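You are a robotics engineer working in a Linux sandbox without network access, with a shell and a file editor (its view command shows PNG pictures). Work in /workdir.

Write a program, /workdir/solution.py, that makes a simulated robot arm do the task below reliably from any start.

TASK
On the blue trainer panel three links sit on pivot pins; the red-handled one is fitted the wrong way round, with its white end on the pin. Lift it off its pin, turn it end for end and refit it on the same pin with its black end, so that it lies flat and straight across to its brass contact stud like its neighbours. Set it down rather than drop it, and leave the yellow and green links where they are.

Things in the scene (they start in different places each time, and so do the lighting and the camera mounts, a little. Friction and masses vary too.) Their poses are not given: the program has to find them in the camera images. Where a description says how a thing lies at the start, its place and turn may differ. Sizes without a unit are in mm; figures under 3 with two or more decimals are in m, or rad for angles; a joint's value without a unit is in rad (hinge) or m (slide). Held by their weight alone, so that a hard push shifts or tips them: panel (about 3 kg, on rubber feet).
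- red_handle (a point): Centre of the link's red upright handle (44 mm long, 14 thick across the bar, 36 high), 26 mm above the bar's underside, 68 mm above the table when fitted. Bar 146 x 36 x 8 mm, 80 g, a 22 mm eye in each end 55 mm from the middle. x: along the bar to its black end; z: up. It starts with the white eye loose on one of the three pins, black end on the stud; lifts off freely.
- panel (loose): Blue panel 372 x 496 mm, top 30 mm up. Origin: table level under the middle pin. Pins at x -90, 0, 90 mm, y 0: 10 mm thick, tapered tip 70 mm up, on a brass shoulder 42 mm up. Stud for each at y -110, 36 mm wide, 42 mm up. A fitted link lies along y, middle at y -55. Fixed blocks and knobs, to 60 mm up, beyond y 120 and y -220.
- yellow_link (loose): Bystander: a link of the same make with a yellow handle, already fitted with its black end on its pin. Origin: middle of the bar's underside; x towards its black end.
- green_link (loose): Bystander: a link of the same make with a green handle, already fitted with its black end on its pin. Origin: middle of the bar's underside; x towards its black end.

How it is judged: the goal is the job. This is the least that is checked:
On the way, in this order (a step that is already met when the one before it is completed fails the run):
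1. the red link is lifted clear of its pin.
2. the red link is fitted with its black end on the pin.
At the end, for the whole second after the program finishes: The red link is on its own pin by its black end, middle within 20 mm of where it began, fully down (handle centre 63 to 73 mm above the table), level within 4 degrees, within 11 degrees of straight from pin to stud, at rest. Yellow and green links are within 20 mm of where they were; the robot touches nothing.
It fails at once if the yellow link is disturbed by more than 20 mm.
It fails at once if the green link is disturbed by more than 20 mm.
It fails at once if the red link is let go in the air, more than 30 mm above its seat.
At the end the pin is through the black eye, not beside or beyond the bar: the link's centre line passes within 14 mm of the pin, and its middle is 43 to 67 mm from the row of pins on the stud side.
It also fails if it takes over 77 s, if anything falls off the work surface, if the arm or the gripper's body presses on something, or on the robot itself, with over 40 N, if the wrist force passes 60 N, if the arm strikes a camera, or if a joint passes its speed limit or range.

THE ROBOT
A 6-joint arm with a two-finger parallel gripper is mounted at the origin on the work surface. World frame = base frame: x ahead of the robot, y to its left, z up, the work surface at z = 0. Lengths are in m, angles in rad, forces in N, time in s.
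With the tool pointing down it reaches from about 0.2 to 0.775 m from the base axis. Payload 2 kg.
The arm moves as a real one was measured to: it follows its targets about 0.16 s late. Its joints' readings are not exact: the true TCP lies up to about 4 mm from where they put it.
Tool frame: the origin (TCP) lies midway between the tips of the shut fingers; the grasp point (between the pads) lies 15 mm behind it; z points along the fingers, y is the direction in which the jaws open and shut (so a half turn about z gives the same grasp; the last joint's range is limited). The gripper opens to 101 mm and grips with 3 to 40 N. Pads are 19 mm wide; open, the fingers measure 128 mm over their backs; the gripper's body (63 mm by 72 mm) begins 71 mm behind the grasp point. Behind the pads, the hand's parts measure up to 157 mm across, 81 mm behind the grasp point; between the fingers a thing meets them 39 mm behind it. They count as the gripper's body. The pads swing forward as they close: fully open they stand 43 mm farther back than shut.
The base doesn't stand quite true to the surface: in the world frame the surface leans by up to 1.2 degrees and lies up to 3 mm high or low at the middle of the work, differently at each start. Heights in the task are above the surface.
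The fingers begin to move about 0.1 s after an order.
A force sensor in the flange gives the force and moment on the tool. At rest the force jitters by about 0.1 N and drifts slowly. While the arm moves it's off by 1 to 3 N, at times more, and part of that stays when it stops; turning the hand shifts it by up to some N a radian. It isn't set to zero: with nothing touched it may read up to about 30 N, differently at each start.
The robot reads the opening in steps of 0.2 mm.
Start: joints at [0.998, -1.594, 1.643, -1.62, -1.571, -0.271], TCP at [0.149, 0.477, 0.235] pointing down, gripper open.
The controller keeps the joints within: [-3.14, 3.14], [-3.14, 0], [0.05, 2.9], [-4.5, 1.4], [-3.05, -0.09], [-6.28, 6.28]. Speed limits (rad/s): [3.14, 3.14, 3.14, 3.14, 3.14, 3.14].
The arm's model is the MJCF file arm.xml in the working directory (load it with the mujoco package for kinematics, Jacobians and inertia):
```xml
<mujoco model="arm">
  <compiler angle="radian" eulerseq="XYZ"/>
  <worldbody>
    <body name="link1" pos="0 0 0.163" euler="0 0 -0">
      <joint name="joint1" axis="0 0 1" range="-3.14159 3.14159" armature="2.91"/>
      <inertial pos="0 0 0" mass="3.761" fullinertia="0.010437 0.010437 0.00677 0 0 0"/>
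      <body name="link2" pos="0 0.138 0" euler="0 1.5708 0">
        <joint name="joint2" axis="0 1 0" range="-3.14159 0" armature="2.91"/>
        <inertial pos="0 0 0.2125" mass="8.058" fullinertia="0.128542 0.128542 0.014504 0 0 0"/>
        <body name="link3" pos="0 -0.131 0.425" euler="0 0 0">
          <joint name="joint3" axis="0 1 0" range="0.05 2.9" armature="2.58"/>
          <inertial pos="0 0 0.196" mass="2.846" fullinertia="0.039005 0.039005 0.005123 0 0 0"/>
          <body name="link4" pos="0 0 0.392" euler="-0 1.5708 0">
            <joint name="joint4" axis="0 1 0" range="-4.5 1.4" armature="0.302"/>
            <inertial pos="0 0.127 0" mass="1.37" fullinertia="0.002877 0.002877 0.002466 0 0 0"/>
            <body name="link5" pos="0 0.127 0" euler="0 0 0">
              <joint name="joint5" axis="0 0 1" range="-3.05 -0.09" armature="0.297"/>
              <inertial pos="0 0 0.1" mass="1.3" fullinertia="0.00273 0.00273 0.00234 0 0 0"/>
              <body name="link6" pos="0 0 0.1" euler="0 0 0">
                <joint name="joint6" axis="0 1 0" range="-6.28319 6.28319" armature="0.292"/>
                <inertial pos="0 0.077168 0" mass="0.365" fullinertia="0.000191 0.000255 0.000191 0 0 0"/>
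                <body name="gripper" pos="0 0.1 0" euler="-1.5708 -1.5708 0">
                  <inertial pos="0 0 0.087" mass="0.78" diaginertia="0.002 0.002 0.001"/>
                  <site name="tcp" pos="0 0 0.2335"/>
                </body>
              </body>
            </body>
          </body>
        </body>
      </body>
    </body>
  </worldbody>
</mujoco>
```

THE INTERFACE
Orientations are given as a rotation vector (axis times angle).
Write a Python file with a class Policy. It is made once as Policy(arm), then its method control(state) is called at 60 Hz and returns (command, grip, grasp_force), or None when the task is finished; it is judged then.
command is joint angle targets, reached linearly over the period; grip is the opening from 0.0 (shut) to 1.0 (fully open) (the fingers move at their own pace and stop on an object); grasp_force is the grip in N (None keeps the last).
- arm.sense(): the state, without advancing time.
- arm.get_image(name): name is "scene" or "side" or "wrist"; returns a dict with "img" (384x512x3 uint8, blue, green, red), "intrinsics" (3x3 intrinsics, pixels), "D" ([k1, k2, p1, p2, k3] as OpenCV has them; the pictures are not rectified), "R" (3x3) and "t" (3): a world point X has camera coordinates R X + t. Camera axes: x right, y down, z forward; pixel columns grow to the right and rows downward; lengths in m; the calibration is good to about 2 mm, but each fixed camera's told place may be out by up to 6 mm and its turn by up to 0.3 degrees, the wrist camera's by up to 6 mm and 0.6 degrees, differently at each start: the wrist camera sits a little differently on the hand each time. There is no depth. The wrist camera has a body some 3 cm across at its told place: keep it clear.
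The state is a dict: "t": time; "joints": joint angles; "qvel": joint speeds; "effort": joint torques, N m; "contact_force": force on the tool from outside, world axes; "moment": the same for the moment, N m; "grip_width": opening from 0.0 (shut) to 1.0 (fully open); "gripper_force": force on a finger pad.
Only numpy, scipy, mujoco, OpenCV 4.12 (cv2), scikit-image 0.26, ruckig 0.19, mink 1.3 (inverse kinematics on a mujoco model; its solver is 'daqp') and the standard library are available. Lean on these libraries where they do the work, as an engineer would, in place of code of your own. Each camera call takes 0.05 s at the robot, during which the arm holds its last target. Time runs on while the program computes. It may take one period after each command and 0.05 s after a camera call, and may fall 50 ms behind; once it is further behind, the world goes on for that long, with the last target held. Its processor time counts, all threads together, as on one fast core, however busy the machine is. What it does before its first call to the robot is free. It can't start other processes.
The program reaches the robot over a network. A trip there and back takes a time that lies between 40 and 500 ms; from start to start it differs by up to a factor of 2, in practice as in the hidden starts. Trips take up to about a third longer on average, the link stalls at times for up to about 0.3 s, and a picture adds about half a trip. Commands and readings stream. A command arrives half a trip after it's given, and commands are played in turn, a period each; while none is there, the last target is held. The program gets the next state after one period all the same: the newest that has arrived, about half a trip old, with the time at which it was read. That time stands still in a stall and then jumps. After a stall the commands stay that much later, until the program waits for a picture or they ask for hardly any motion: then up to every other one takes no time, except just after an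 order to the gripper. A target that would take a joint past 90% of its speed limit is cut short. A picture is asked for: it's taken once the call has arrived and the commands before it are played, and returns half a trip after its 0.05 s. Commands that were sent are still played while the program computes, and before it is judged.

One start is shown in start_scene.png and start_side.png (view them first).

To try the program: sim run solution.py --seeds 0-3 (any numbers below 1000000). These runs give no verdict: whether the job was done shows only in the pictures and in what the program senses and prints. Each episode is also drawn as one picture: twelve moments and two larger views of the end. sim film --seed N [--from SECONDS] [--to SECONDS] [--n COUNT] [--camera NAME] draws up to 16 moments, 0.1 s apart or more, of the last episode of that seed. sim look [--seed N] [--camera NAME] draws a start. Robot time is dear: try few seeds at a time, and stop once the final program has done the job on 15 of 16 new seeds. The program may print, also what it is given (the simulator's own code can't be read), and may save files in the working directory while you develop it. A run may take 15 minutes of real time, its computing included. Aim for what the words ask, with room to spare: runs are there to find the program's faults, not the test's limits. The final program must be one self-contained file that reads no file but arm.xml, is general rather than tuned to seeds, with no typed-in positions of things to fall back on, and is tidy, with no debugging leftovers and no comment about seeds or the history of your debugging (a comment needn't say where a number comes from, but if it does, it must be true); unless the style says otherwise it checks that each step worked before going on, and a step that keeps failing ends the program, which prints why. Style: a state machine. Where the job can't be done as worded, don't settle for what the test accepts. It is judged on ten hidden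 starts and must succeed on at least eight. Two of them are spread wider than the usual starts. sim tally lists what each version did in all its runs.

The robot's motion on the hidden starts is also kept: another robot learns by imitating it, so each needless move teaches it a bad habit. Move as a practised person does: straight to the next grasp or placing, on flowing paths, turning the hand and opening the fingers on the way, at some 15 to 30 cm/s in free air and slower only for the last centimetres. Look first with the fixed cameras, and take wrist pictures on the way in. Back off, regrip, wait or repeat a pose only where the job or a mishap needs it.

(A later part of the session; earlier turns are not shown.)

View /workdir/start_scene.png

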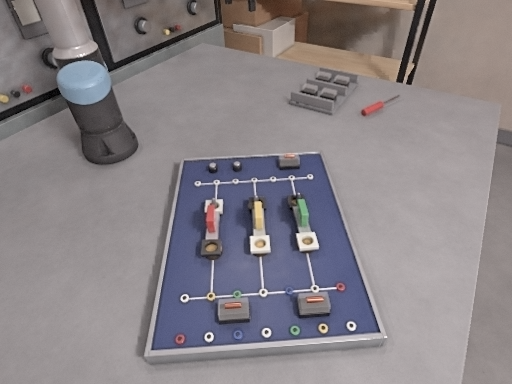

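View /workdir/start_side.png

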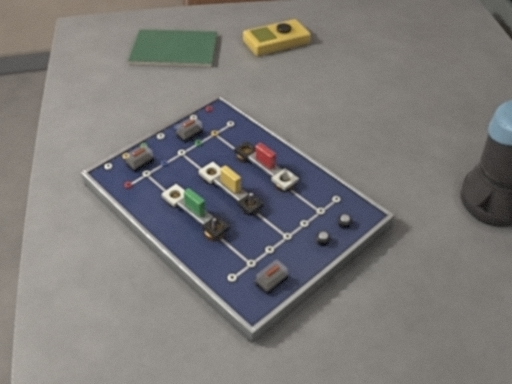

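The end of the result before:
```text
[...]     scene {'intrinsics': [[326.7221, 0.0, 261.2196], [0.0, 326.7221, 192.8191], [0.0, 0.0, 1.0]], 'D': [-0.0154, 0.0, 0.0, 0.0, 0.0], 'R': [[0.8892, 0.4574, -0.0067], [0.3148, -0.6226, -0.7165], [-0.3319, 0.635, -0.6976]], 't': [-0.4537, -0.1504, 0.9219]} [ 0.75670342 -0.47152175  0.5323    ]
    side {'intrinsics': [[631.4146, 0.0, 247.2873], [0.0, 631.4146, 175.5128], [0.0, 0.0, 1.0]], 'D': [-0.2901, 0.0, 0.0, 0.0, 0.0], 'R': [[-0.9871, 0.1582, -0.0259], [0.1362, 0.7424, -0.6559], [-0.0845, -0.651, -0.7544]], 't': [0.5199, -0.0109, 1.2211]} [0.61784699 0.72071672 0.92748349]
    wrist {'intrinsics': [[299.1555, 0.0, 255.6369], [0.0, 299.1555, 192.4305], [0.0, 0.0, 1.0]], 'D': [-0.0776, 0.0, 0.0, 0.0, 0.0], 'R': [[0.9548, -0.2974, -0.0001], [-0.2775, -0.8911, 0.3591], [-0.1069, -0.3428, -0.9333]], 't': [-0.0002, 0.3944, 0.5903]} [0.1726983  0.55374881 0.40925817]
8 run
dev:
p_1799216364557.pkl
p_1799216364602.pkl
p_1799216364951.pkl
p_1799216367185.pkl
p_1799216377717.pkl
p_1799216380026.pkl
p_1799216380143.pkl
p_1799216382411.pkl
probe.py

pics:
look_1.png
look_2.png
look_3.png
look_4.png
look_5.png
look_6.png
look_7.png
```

```bash
cd /workdir; cat > /tmp/v.py <<'E'
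import pickle,glob,cv2,numpy as np
fs=sorted(glob.glob('dev/p_*.pkl'))
ims=[]
for f in fs:
    d=pickle.load(open(f,'rb'))
    # rectified top view at z=0.05
    row=[]
    for n in ('scene','side'):
        c=d[n]
        xs=np.arange(0.2,0.9,0.0015); ys=np.arange(0.35,-0.45,-0.0015)
        X,Y=np.meshgrid(xs,ys); P=np.stack([X,Y,0*X+0.05],-1).reshape(-1,3)
        uv,_=cv2.projectPoints(P,cv2.Rodrigues(np.array(c['R']))[0],np.array(c['t']),np.array(c['intrinsics']),np.array(c['D']))
        uv=uv.reshape(X.shape+(2,)).astype(np.float32)
        row.append(cv2.remap(c['img'],uv[...,0],uv[...,1],cv2.INTER_CUBIC))
    ims.append(np.hstack(row))
cv2.imwrite('/tmp/m.png',np.vstack([np.hstack(ims[i:i+2]) for i in range(0,8,2)]))
E
python /tmp/v.py
```

View /tmp/m.png

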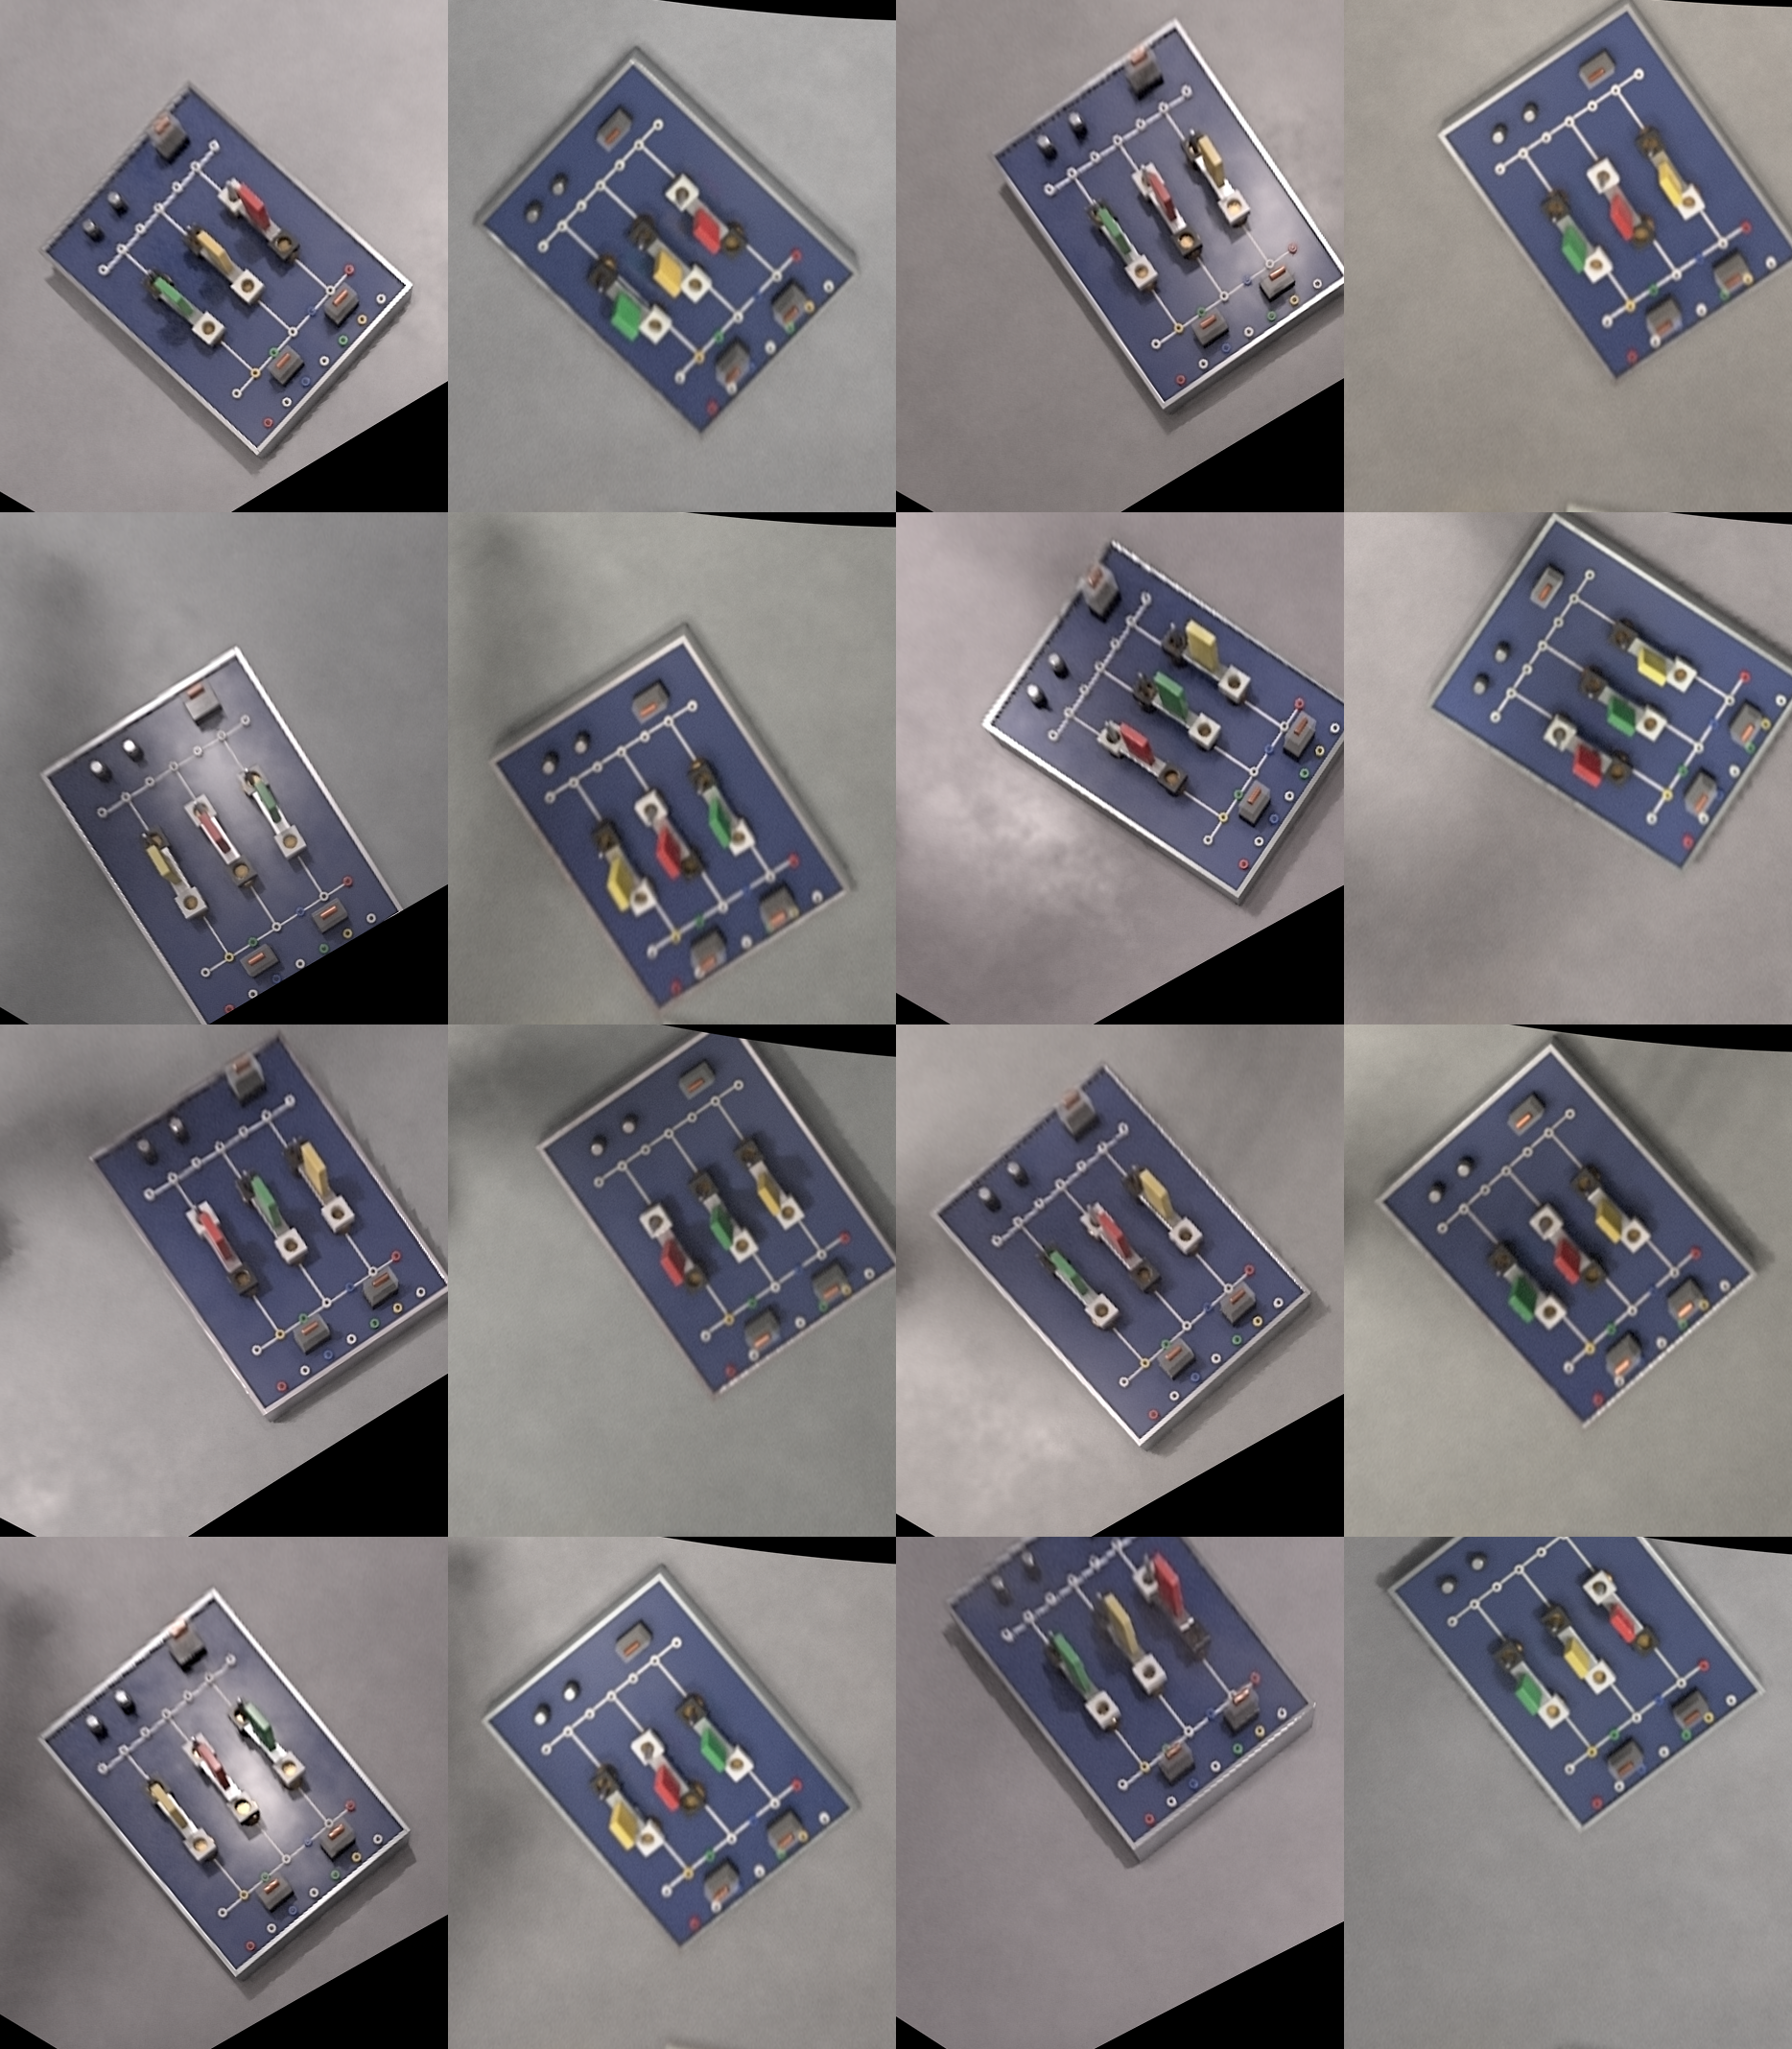

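```bash
cd /workdir; cat > /tmp/v.py <<'E'
import pickle,glob,cv2,numpy as np,mujoco
fs=sorted(glob.glob('dev/p_*.pkl'))
ims=[]
m=mujoco.MjModel.from_xml_path('arm.xml');dd=mujoco.MjData(m)
for f in fs:
    d=pickle.load(open(f,'rb'))
    im=d['wrist']['img'][215:384]
    ims.append(cv2.resize(np.clip((im/255.)**0.6*255,0,255).astype(np.uint8),None,fx=1.9,fy=1.9,interpolation=cv2.INTER_CUBIC))
dd.qpos[:]=d['state']['joints'];mujoco.mj_kinematics(m,dd)
R=dd.site_xmat[0].reshape(3,3);p=dd.site_xpos[0];c=d['wrist']
print(R,p);print(R.T@c['R'].T, R.T@(-c['R'].T@c['t']-p), c.keys())
cv2.imwrite('/tmp/m.png',np.vstack([np.hstack(ims[i:i+2]) for i in range(0,8,2)]))
E
python /tmp/v.py
```

View /tmp/m.png

```text
[[ 2.97232318e-01  9.54805189e-01  1.11086481e-05]
 [ 9.54805189e-01 -2.97232318e-01  3.91278904e-06]
 [ 7.03780051e-06  9.44358750e-06 -1.00000000e+00]] [0.14861379 0.47739943 0.23498993]
[[-1.61773116e-04 -9.33289224e-01 -3.59125601e-01]
 [ 9.99999976e-01 -9.75922946e-05 -1.96842763e-04]
 [ 1.48663338e-04 -3.59125624e-01  9.33289218e-01]] [ 0.08005871  0.00030415 -0.17426767] dict_keys(['img', 'intrinsics', 'D', 'R', 't'])
```

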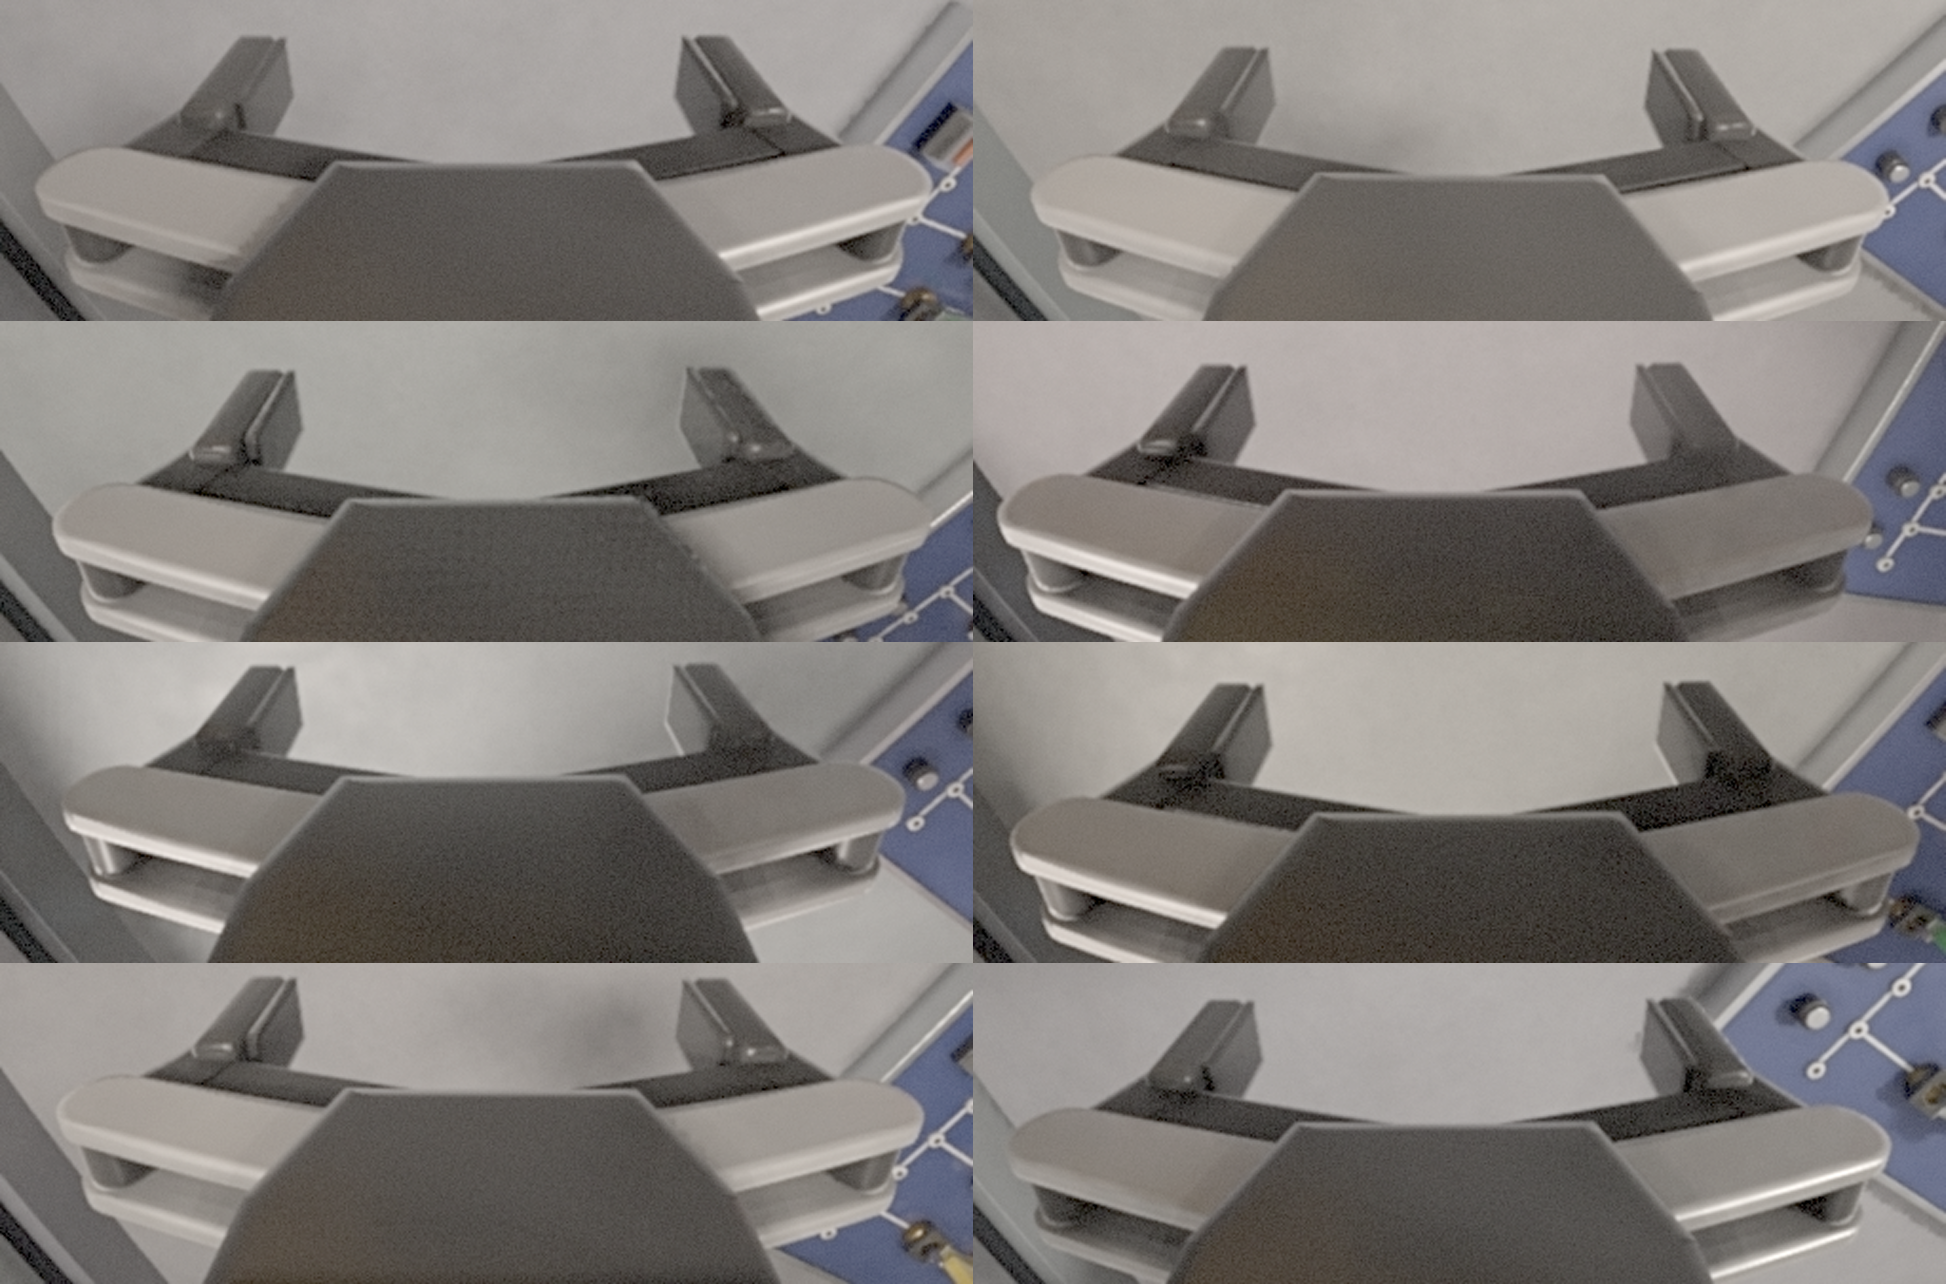

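```bash
cd /workdir; cat > dev/coarse0.py <<'E'
import numpy as np,cv2
def backproject(c,uv,z):
    n=cv2.undistortPoints(np.asarray(uv,float).reshape(-1,1,2),c['intrinsics'],np.array(c['D'])).reshape(-1,2)
    d=np.c_[n,np.ones(len(n))]@c['R']; o=-c['R'].T@c['t']
    return o+d*((z-o[2])/d[:,2])[:,None]
def handles(c):
    hsv=cv2.cvtColor(cv2.GaussianBlur(c['img'],(3,3),0),cv2.COLOR_BGR2HSV).astype(int)
    H,S,V=hsv[...,0],hsv[...,1],hsv[...,2]
    blue=((H>100)&(H<130)&(S>70)).astype(np.uint8)
    n,l,st,_=cv2.connectedComponentsWithStats(cv2.morphologyEx(blue,cv2.MORPH_CLOSE,np.ones((7,7))))
    k=1+st[1:,4].argmax(); hull=cv2.convexHull(np.argwhere(l==k)[:,::-1].astype(np.int32))
    m=np.zeros_like(blue);cv2.fillConvexPoly(m,hull,1)
    out={}
    for nm,mk in dict(r=((H>170)|(H<5))&(S>100)&(V>60),y=(H>17)&(H<35)&(S>90)&(V>90),g=(H>50)&(H<85)&(S>70)).items():
        n,l,st,ce=cv2.connectedComponentsWithStats((mk&(m>0)).astype(np.uint8))
        k=1+st[1:,4].argmax(); out[nm]=backproject(c,ce[k],0.072)[0]
    return out
if __name__=='__main__':
    import pickle,glob
    for f in sorted(glob.glob('dev/p_*.pkl')):
        d=pickle.load(open(f,'rb'))
        for n in ('scene','side'): print(n,{k:v.round(3).tolist() for k,v in handles(d[n]).items()})
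E
python dev/coarse0.py; python -c "
import mink,ruckig,inspect;print([x for x in dir(mink) if x[0]!='_']);print(inspect.signature(mink.solve_ik));print(dir(ruckig))"
```

```text
scene {'r': [0.605, 0.005, 0.072], 'y': [0.547, -0.062, 0.072], 'g': [0.476, -0.119, 0.072]}
side {'r': [0.604, 0.009, 0.072], 'y': [0.545, -0.054, 0.072], 'g': [0.481, -0.121, 0.072]}
['AxisAlignTask', 'CollisionAvoidanceLimit', 'ComTask', 'Configuration', 'ConfigurationLimit', 'Constraint', 'DampingTask', 'DofFreezingTask', 'EqualityConstraintTask', 'FRAME_TO_ENUM', 'FRAME_TO_JAC_FUNC', 'FRAME_TO_POS_ATTR', 'FRAME_TO_XMAT_ATTR', 'FrameTask', 'FreeJointVelocityLimit', 'IntegrationTimestepNotSet', 'InvalidConstraint', 'InvalidDamping', 'InvalidFrame', 'InvalidGain', 'InvalidKeyframe', 'InvalidMocapBody', 'InvalidTarget', 'KineticEnergyRegularizationTask', 'Limit', 'LimitDefinitionError', 'LookAtTask', 'MatrixLieGroup', 'MinkError', 'NoSolutionFound', 'NotWithinConfigurationLimits', 'Objective', 'PostureTask', 'RelativeFrameTask', 'SE3', 'SO3', 'SUPPORTED_FRAMES', 'TargetNotSet', 'Task', 'TaskDefinitionError', 'UnsupportedFrame', 'VelocityLimit', 'build_ik', 'configuration', 'constants', 'custom_configuration_vector', 'exceptions', 'get_body_geom_ids', 'get_body_joint_ids', 'get_freejoint_dims', 'get_subtree_body_ids', 'get_subtree_geom_ids', 'get_subtree_joint_ids', 'lie', 'limits', 'move_mocap_to_frame', 'solve_ik', 'tasks', 'utils']
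(configuration: mink.configuration.Configuration, tasks: Sequence[mink.tasks.task.BaseTask], dt: float, solver: str, damping: float = 1e-12, safety_break: bool = False, limits: Optional[Sequence[mink.limits.limit.Limit]] = None, constraints: Optional[Sequence[mink.tasks.task.Task]] = None, **kwargs) -> numpy.ndarray
['Bound', 'BrakeProfile', 'Continuous', 'ControlInterface', 'Discrete', 'DurationDiscretization', 'Error', 'ErrorExecutionTimeCalculation', 'ErrorInvalidInput', 'ErrorPositionalLimits', 'ErrorSynchronizationCalculation', 'Finished', 'InputParameter', 'No', 'OutputParameter', 'Phase', 'Position', 'Profile', 'Result', 'Ruckig', 'RuckigError', 'Synchronization', 'Time', 'TimeIfNecessary', 'Trajectory', 'Velocity', 'Working', '__doc__', '__file__', '__loader__', '__name__', '__package__', '__spec__', '__version__']
Traceback (most recent call last):
  File "/workdir/dev/coarse0.py", line 22, in <module>
    for n in ('scene','side'): print(n,{k:v.round(3).tolist() for k,v in handles(d[n]).items()})
                                                                         ~~~~~~~^^^^^^
  File "/workdir/dev/coarse0.py", line 16, in handles
    k=1+st[1:,4].argmax(); out[nm]=backproject(c,ce[k],0.072)[0]
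        ~~~~~~~~~~~~~~~^^
ValueError: attempt to get argmax of an empty sequence
```

```bash
cd /workdir; cat > /tmp/v.py <<'E'
import sys;sys.path.insert(0,'dev')
from coarse0 import *
import pickle,glob
acc=[]
for f in sorted(glob.glob('dev/p_*.pkl')):
    d=pickle.load(open(f,'rb')); c=d['side']
    h=np.array(list(handles(c).values())); h=h[h[:,0].argsort()]
    ex=h[2]-h[0]; ex/=np.linalg.norm(ex); ey=np.cross([0,0,1],ex); o=h.mean(0)+0.055*ey; o[2]=0.03
    print(o,np.degrees(np.arctan2(ex[1],ex[0])))
    X,Y=np.meshgrid(np.arange(-.22,.22,.0005),np.arange(.22,-.34,-.0005))
    P=o+X.reshape(-1,1)*ex+Y.reshape(-1,1)*ey
    uv,_=cv2.projectPoints(P,cv2.Rodrigues(np.array(c['R']))[0],np.array(c['t']),np.array(c['intrinsics']),np.array(c['D']))
    uv=uv.reshape(X.shape+(2,)).astype(np.float32)
    acc.append(cv2.remap(c['img'],uv[...,0],uv[...,1],cv2.INTER_CUBIC))
ref=cv2.cvtColor(acc[0],6).astype(np.float32); out=[]
for a in acc:
    hp=lambda g:cv2.GaussianBlur(g,(0,0),3)-cv2.GaussianBlur(g,(0,0),15)
    _,W=cv2.findTransformECC(hp(ref),hp(cv2.cvtColor(a,6).astype(np.float32)),np.eye(2,3,dtype=np.float32),cv2.MOTION_AFFINE)
    out.append(cv2.warpAffine(a,W,a.shape[1::-1],flags=cv2.WARP_INVERSE_MAP|1))
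cv2.imwrite('/tmp/m.png',np.median(out,0).astype(np.uint8))
E
python /tmp/v.py
```

View /tmp/m.png

```text
[ 0.50368791 -0.0174639   0.03      ] 46.51450729589751
[0.60268258 0.07431735 0.03      ] 34.67374881528109
[ 0.52015219 -0.11205934  0.03      ] 30.838784825781957
[0.58618828 0.08039242 0.03      ] 57.157464274398116
Traceback (most recent call last):
  File "/tmp/v.py", line 7, in <module>
    h=np.array(list(handles(c).values())); h=h[h[:,0].argsort()]
                    ~~~~~~~^^^
  File "/workdir/dev/coarse0.py", line 16, in handles
    k=1+st[1:,4].argmax(); out[nm]=backproject(c,ce[k],0.072)[0]
        ~~~~~~~~~~~~~~~^^
ValueError: attempt to get argmax of an empty sequence
```

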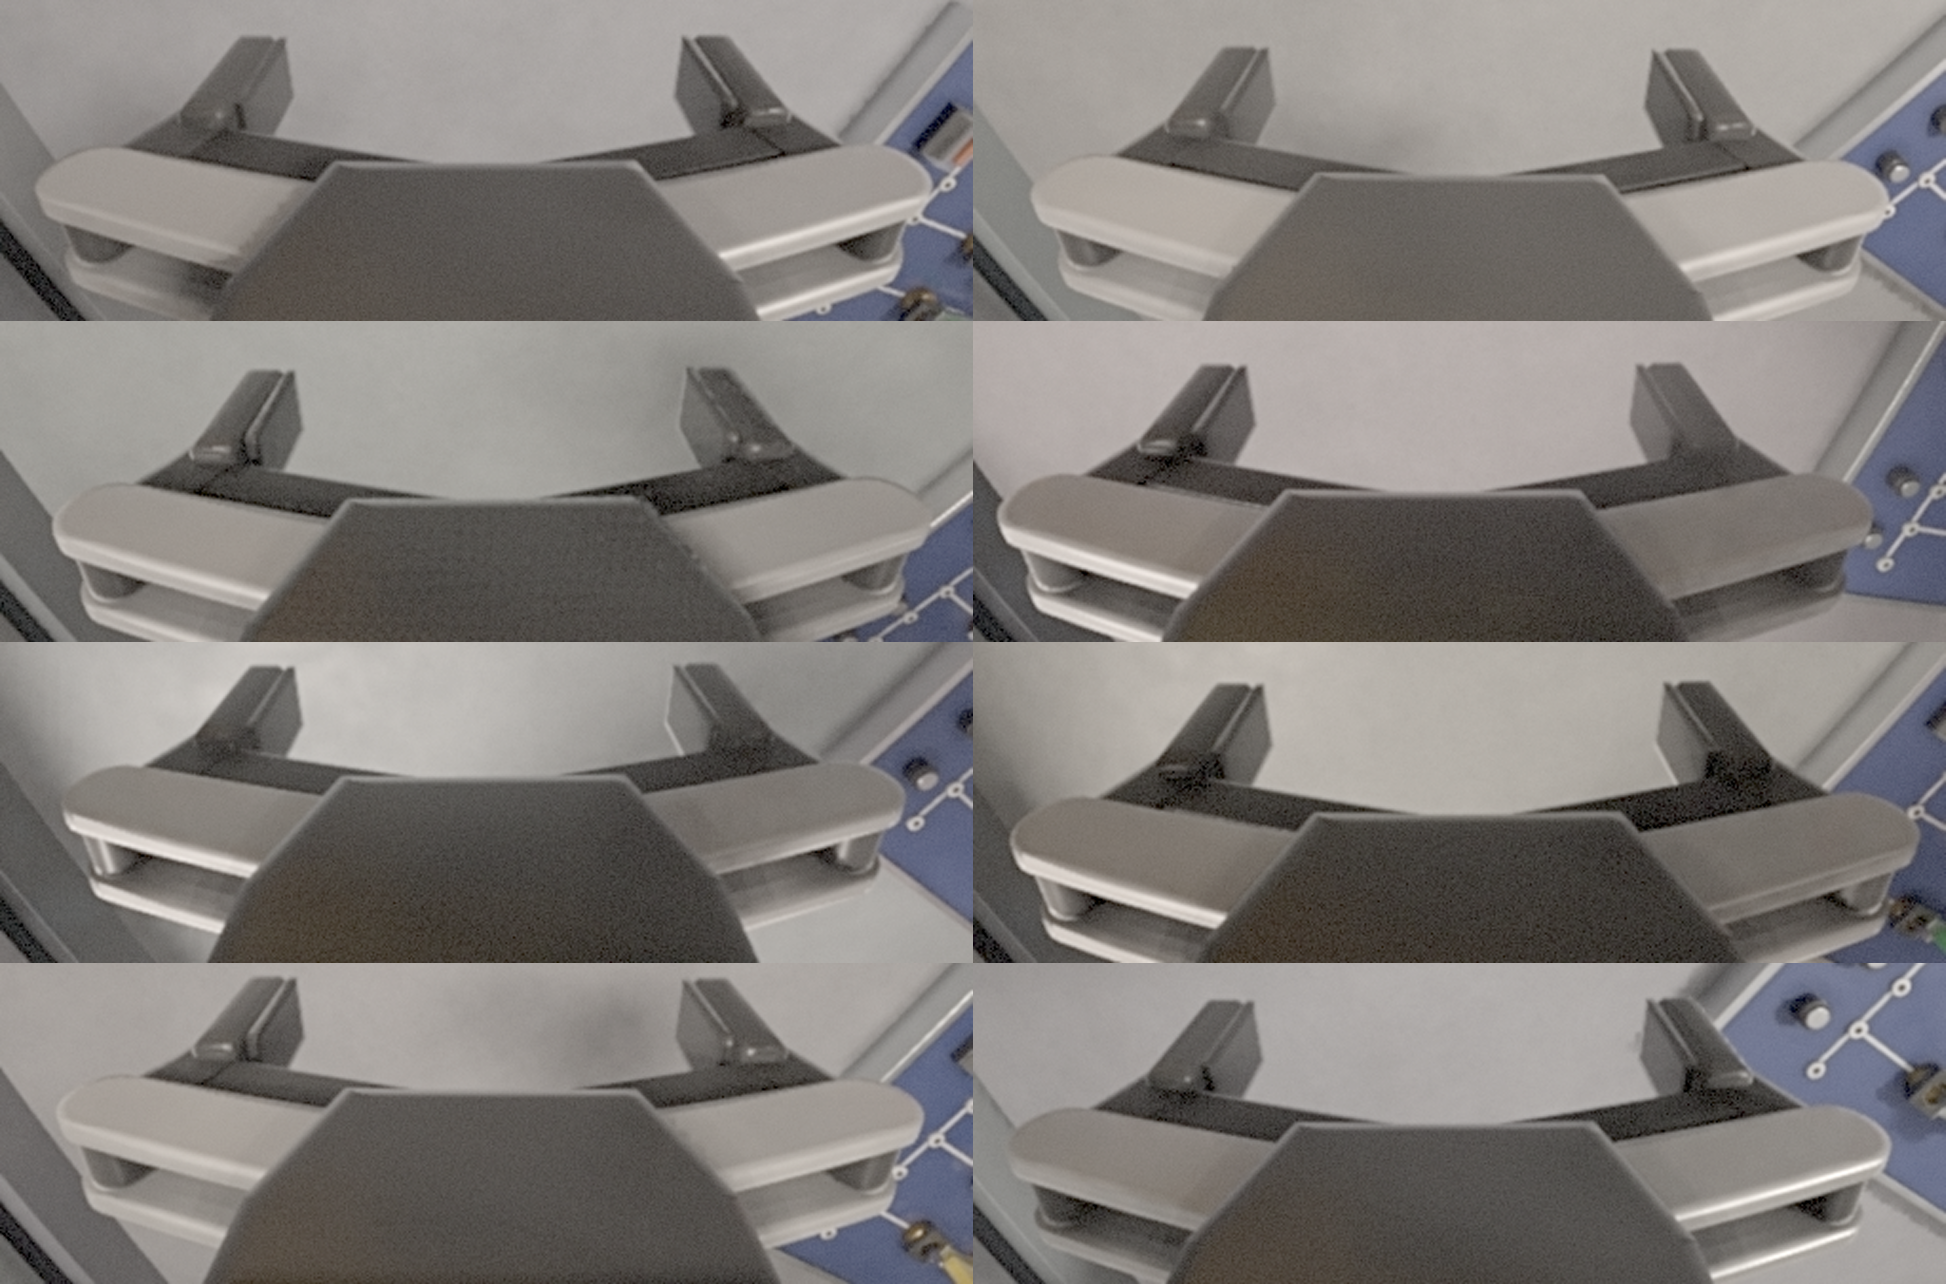

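```bash
cd /workdir; sed -i "s/sorted(glob.glob('dev\/p_\*.pkl')):/sorted(glob.glob('dev\/p_*.pkl'))[:4]:/" /tmp/v.py; python /tmp/v.py
```

View /tmp/m.png

```text
[ 0.50368791 -0.0174639   0.03      ] 46.51450729589751
[0.60268258 0.07431735 0.03      ] 34.67374881528109
[ 0.52015219 -0.11205934  0.03      ] 30.838784825781957
[0.58618828 0.08039242 0.03      ] 57.157464274398116
```

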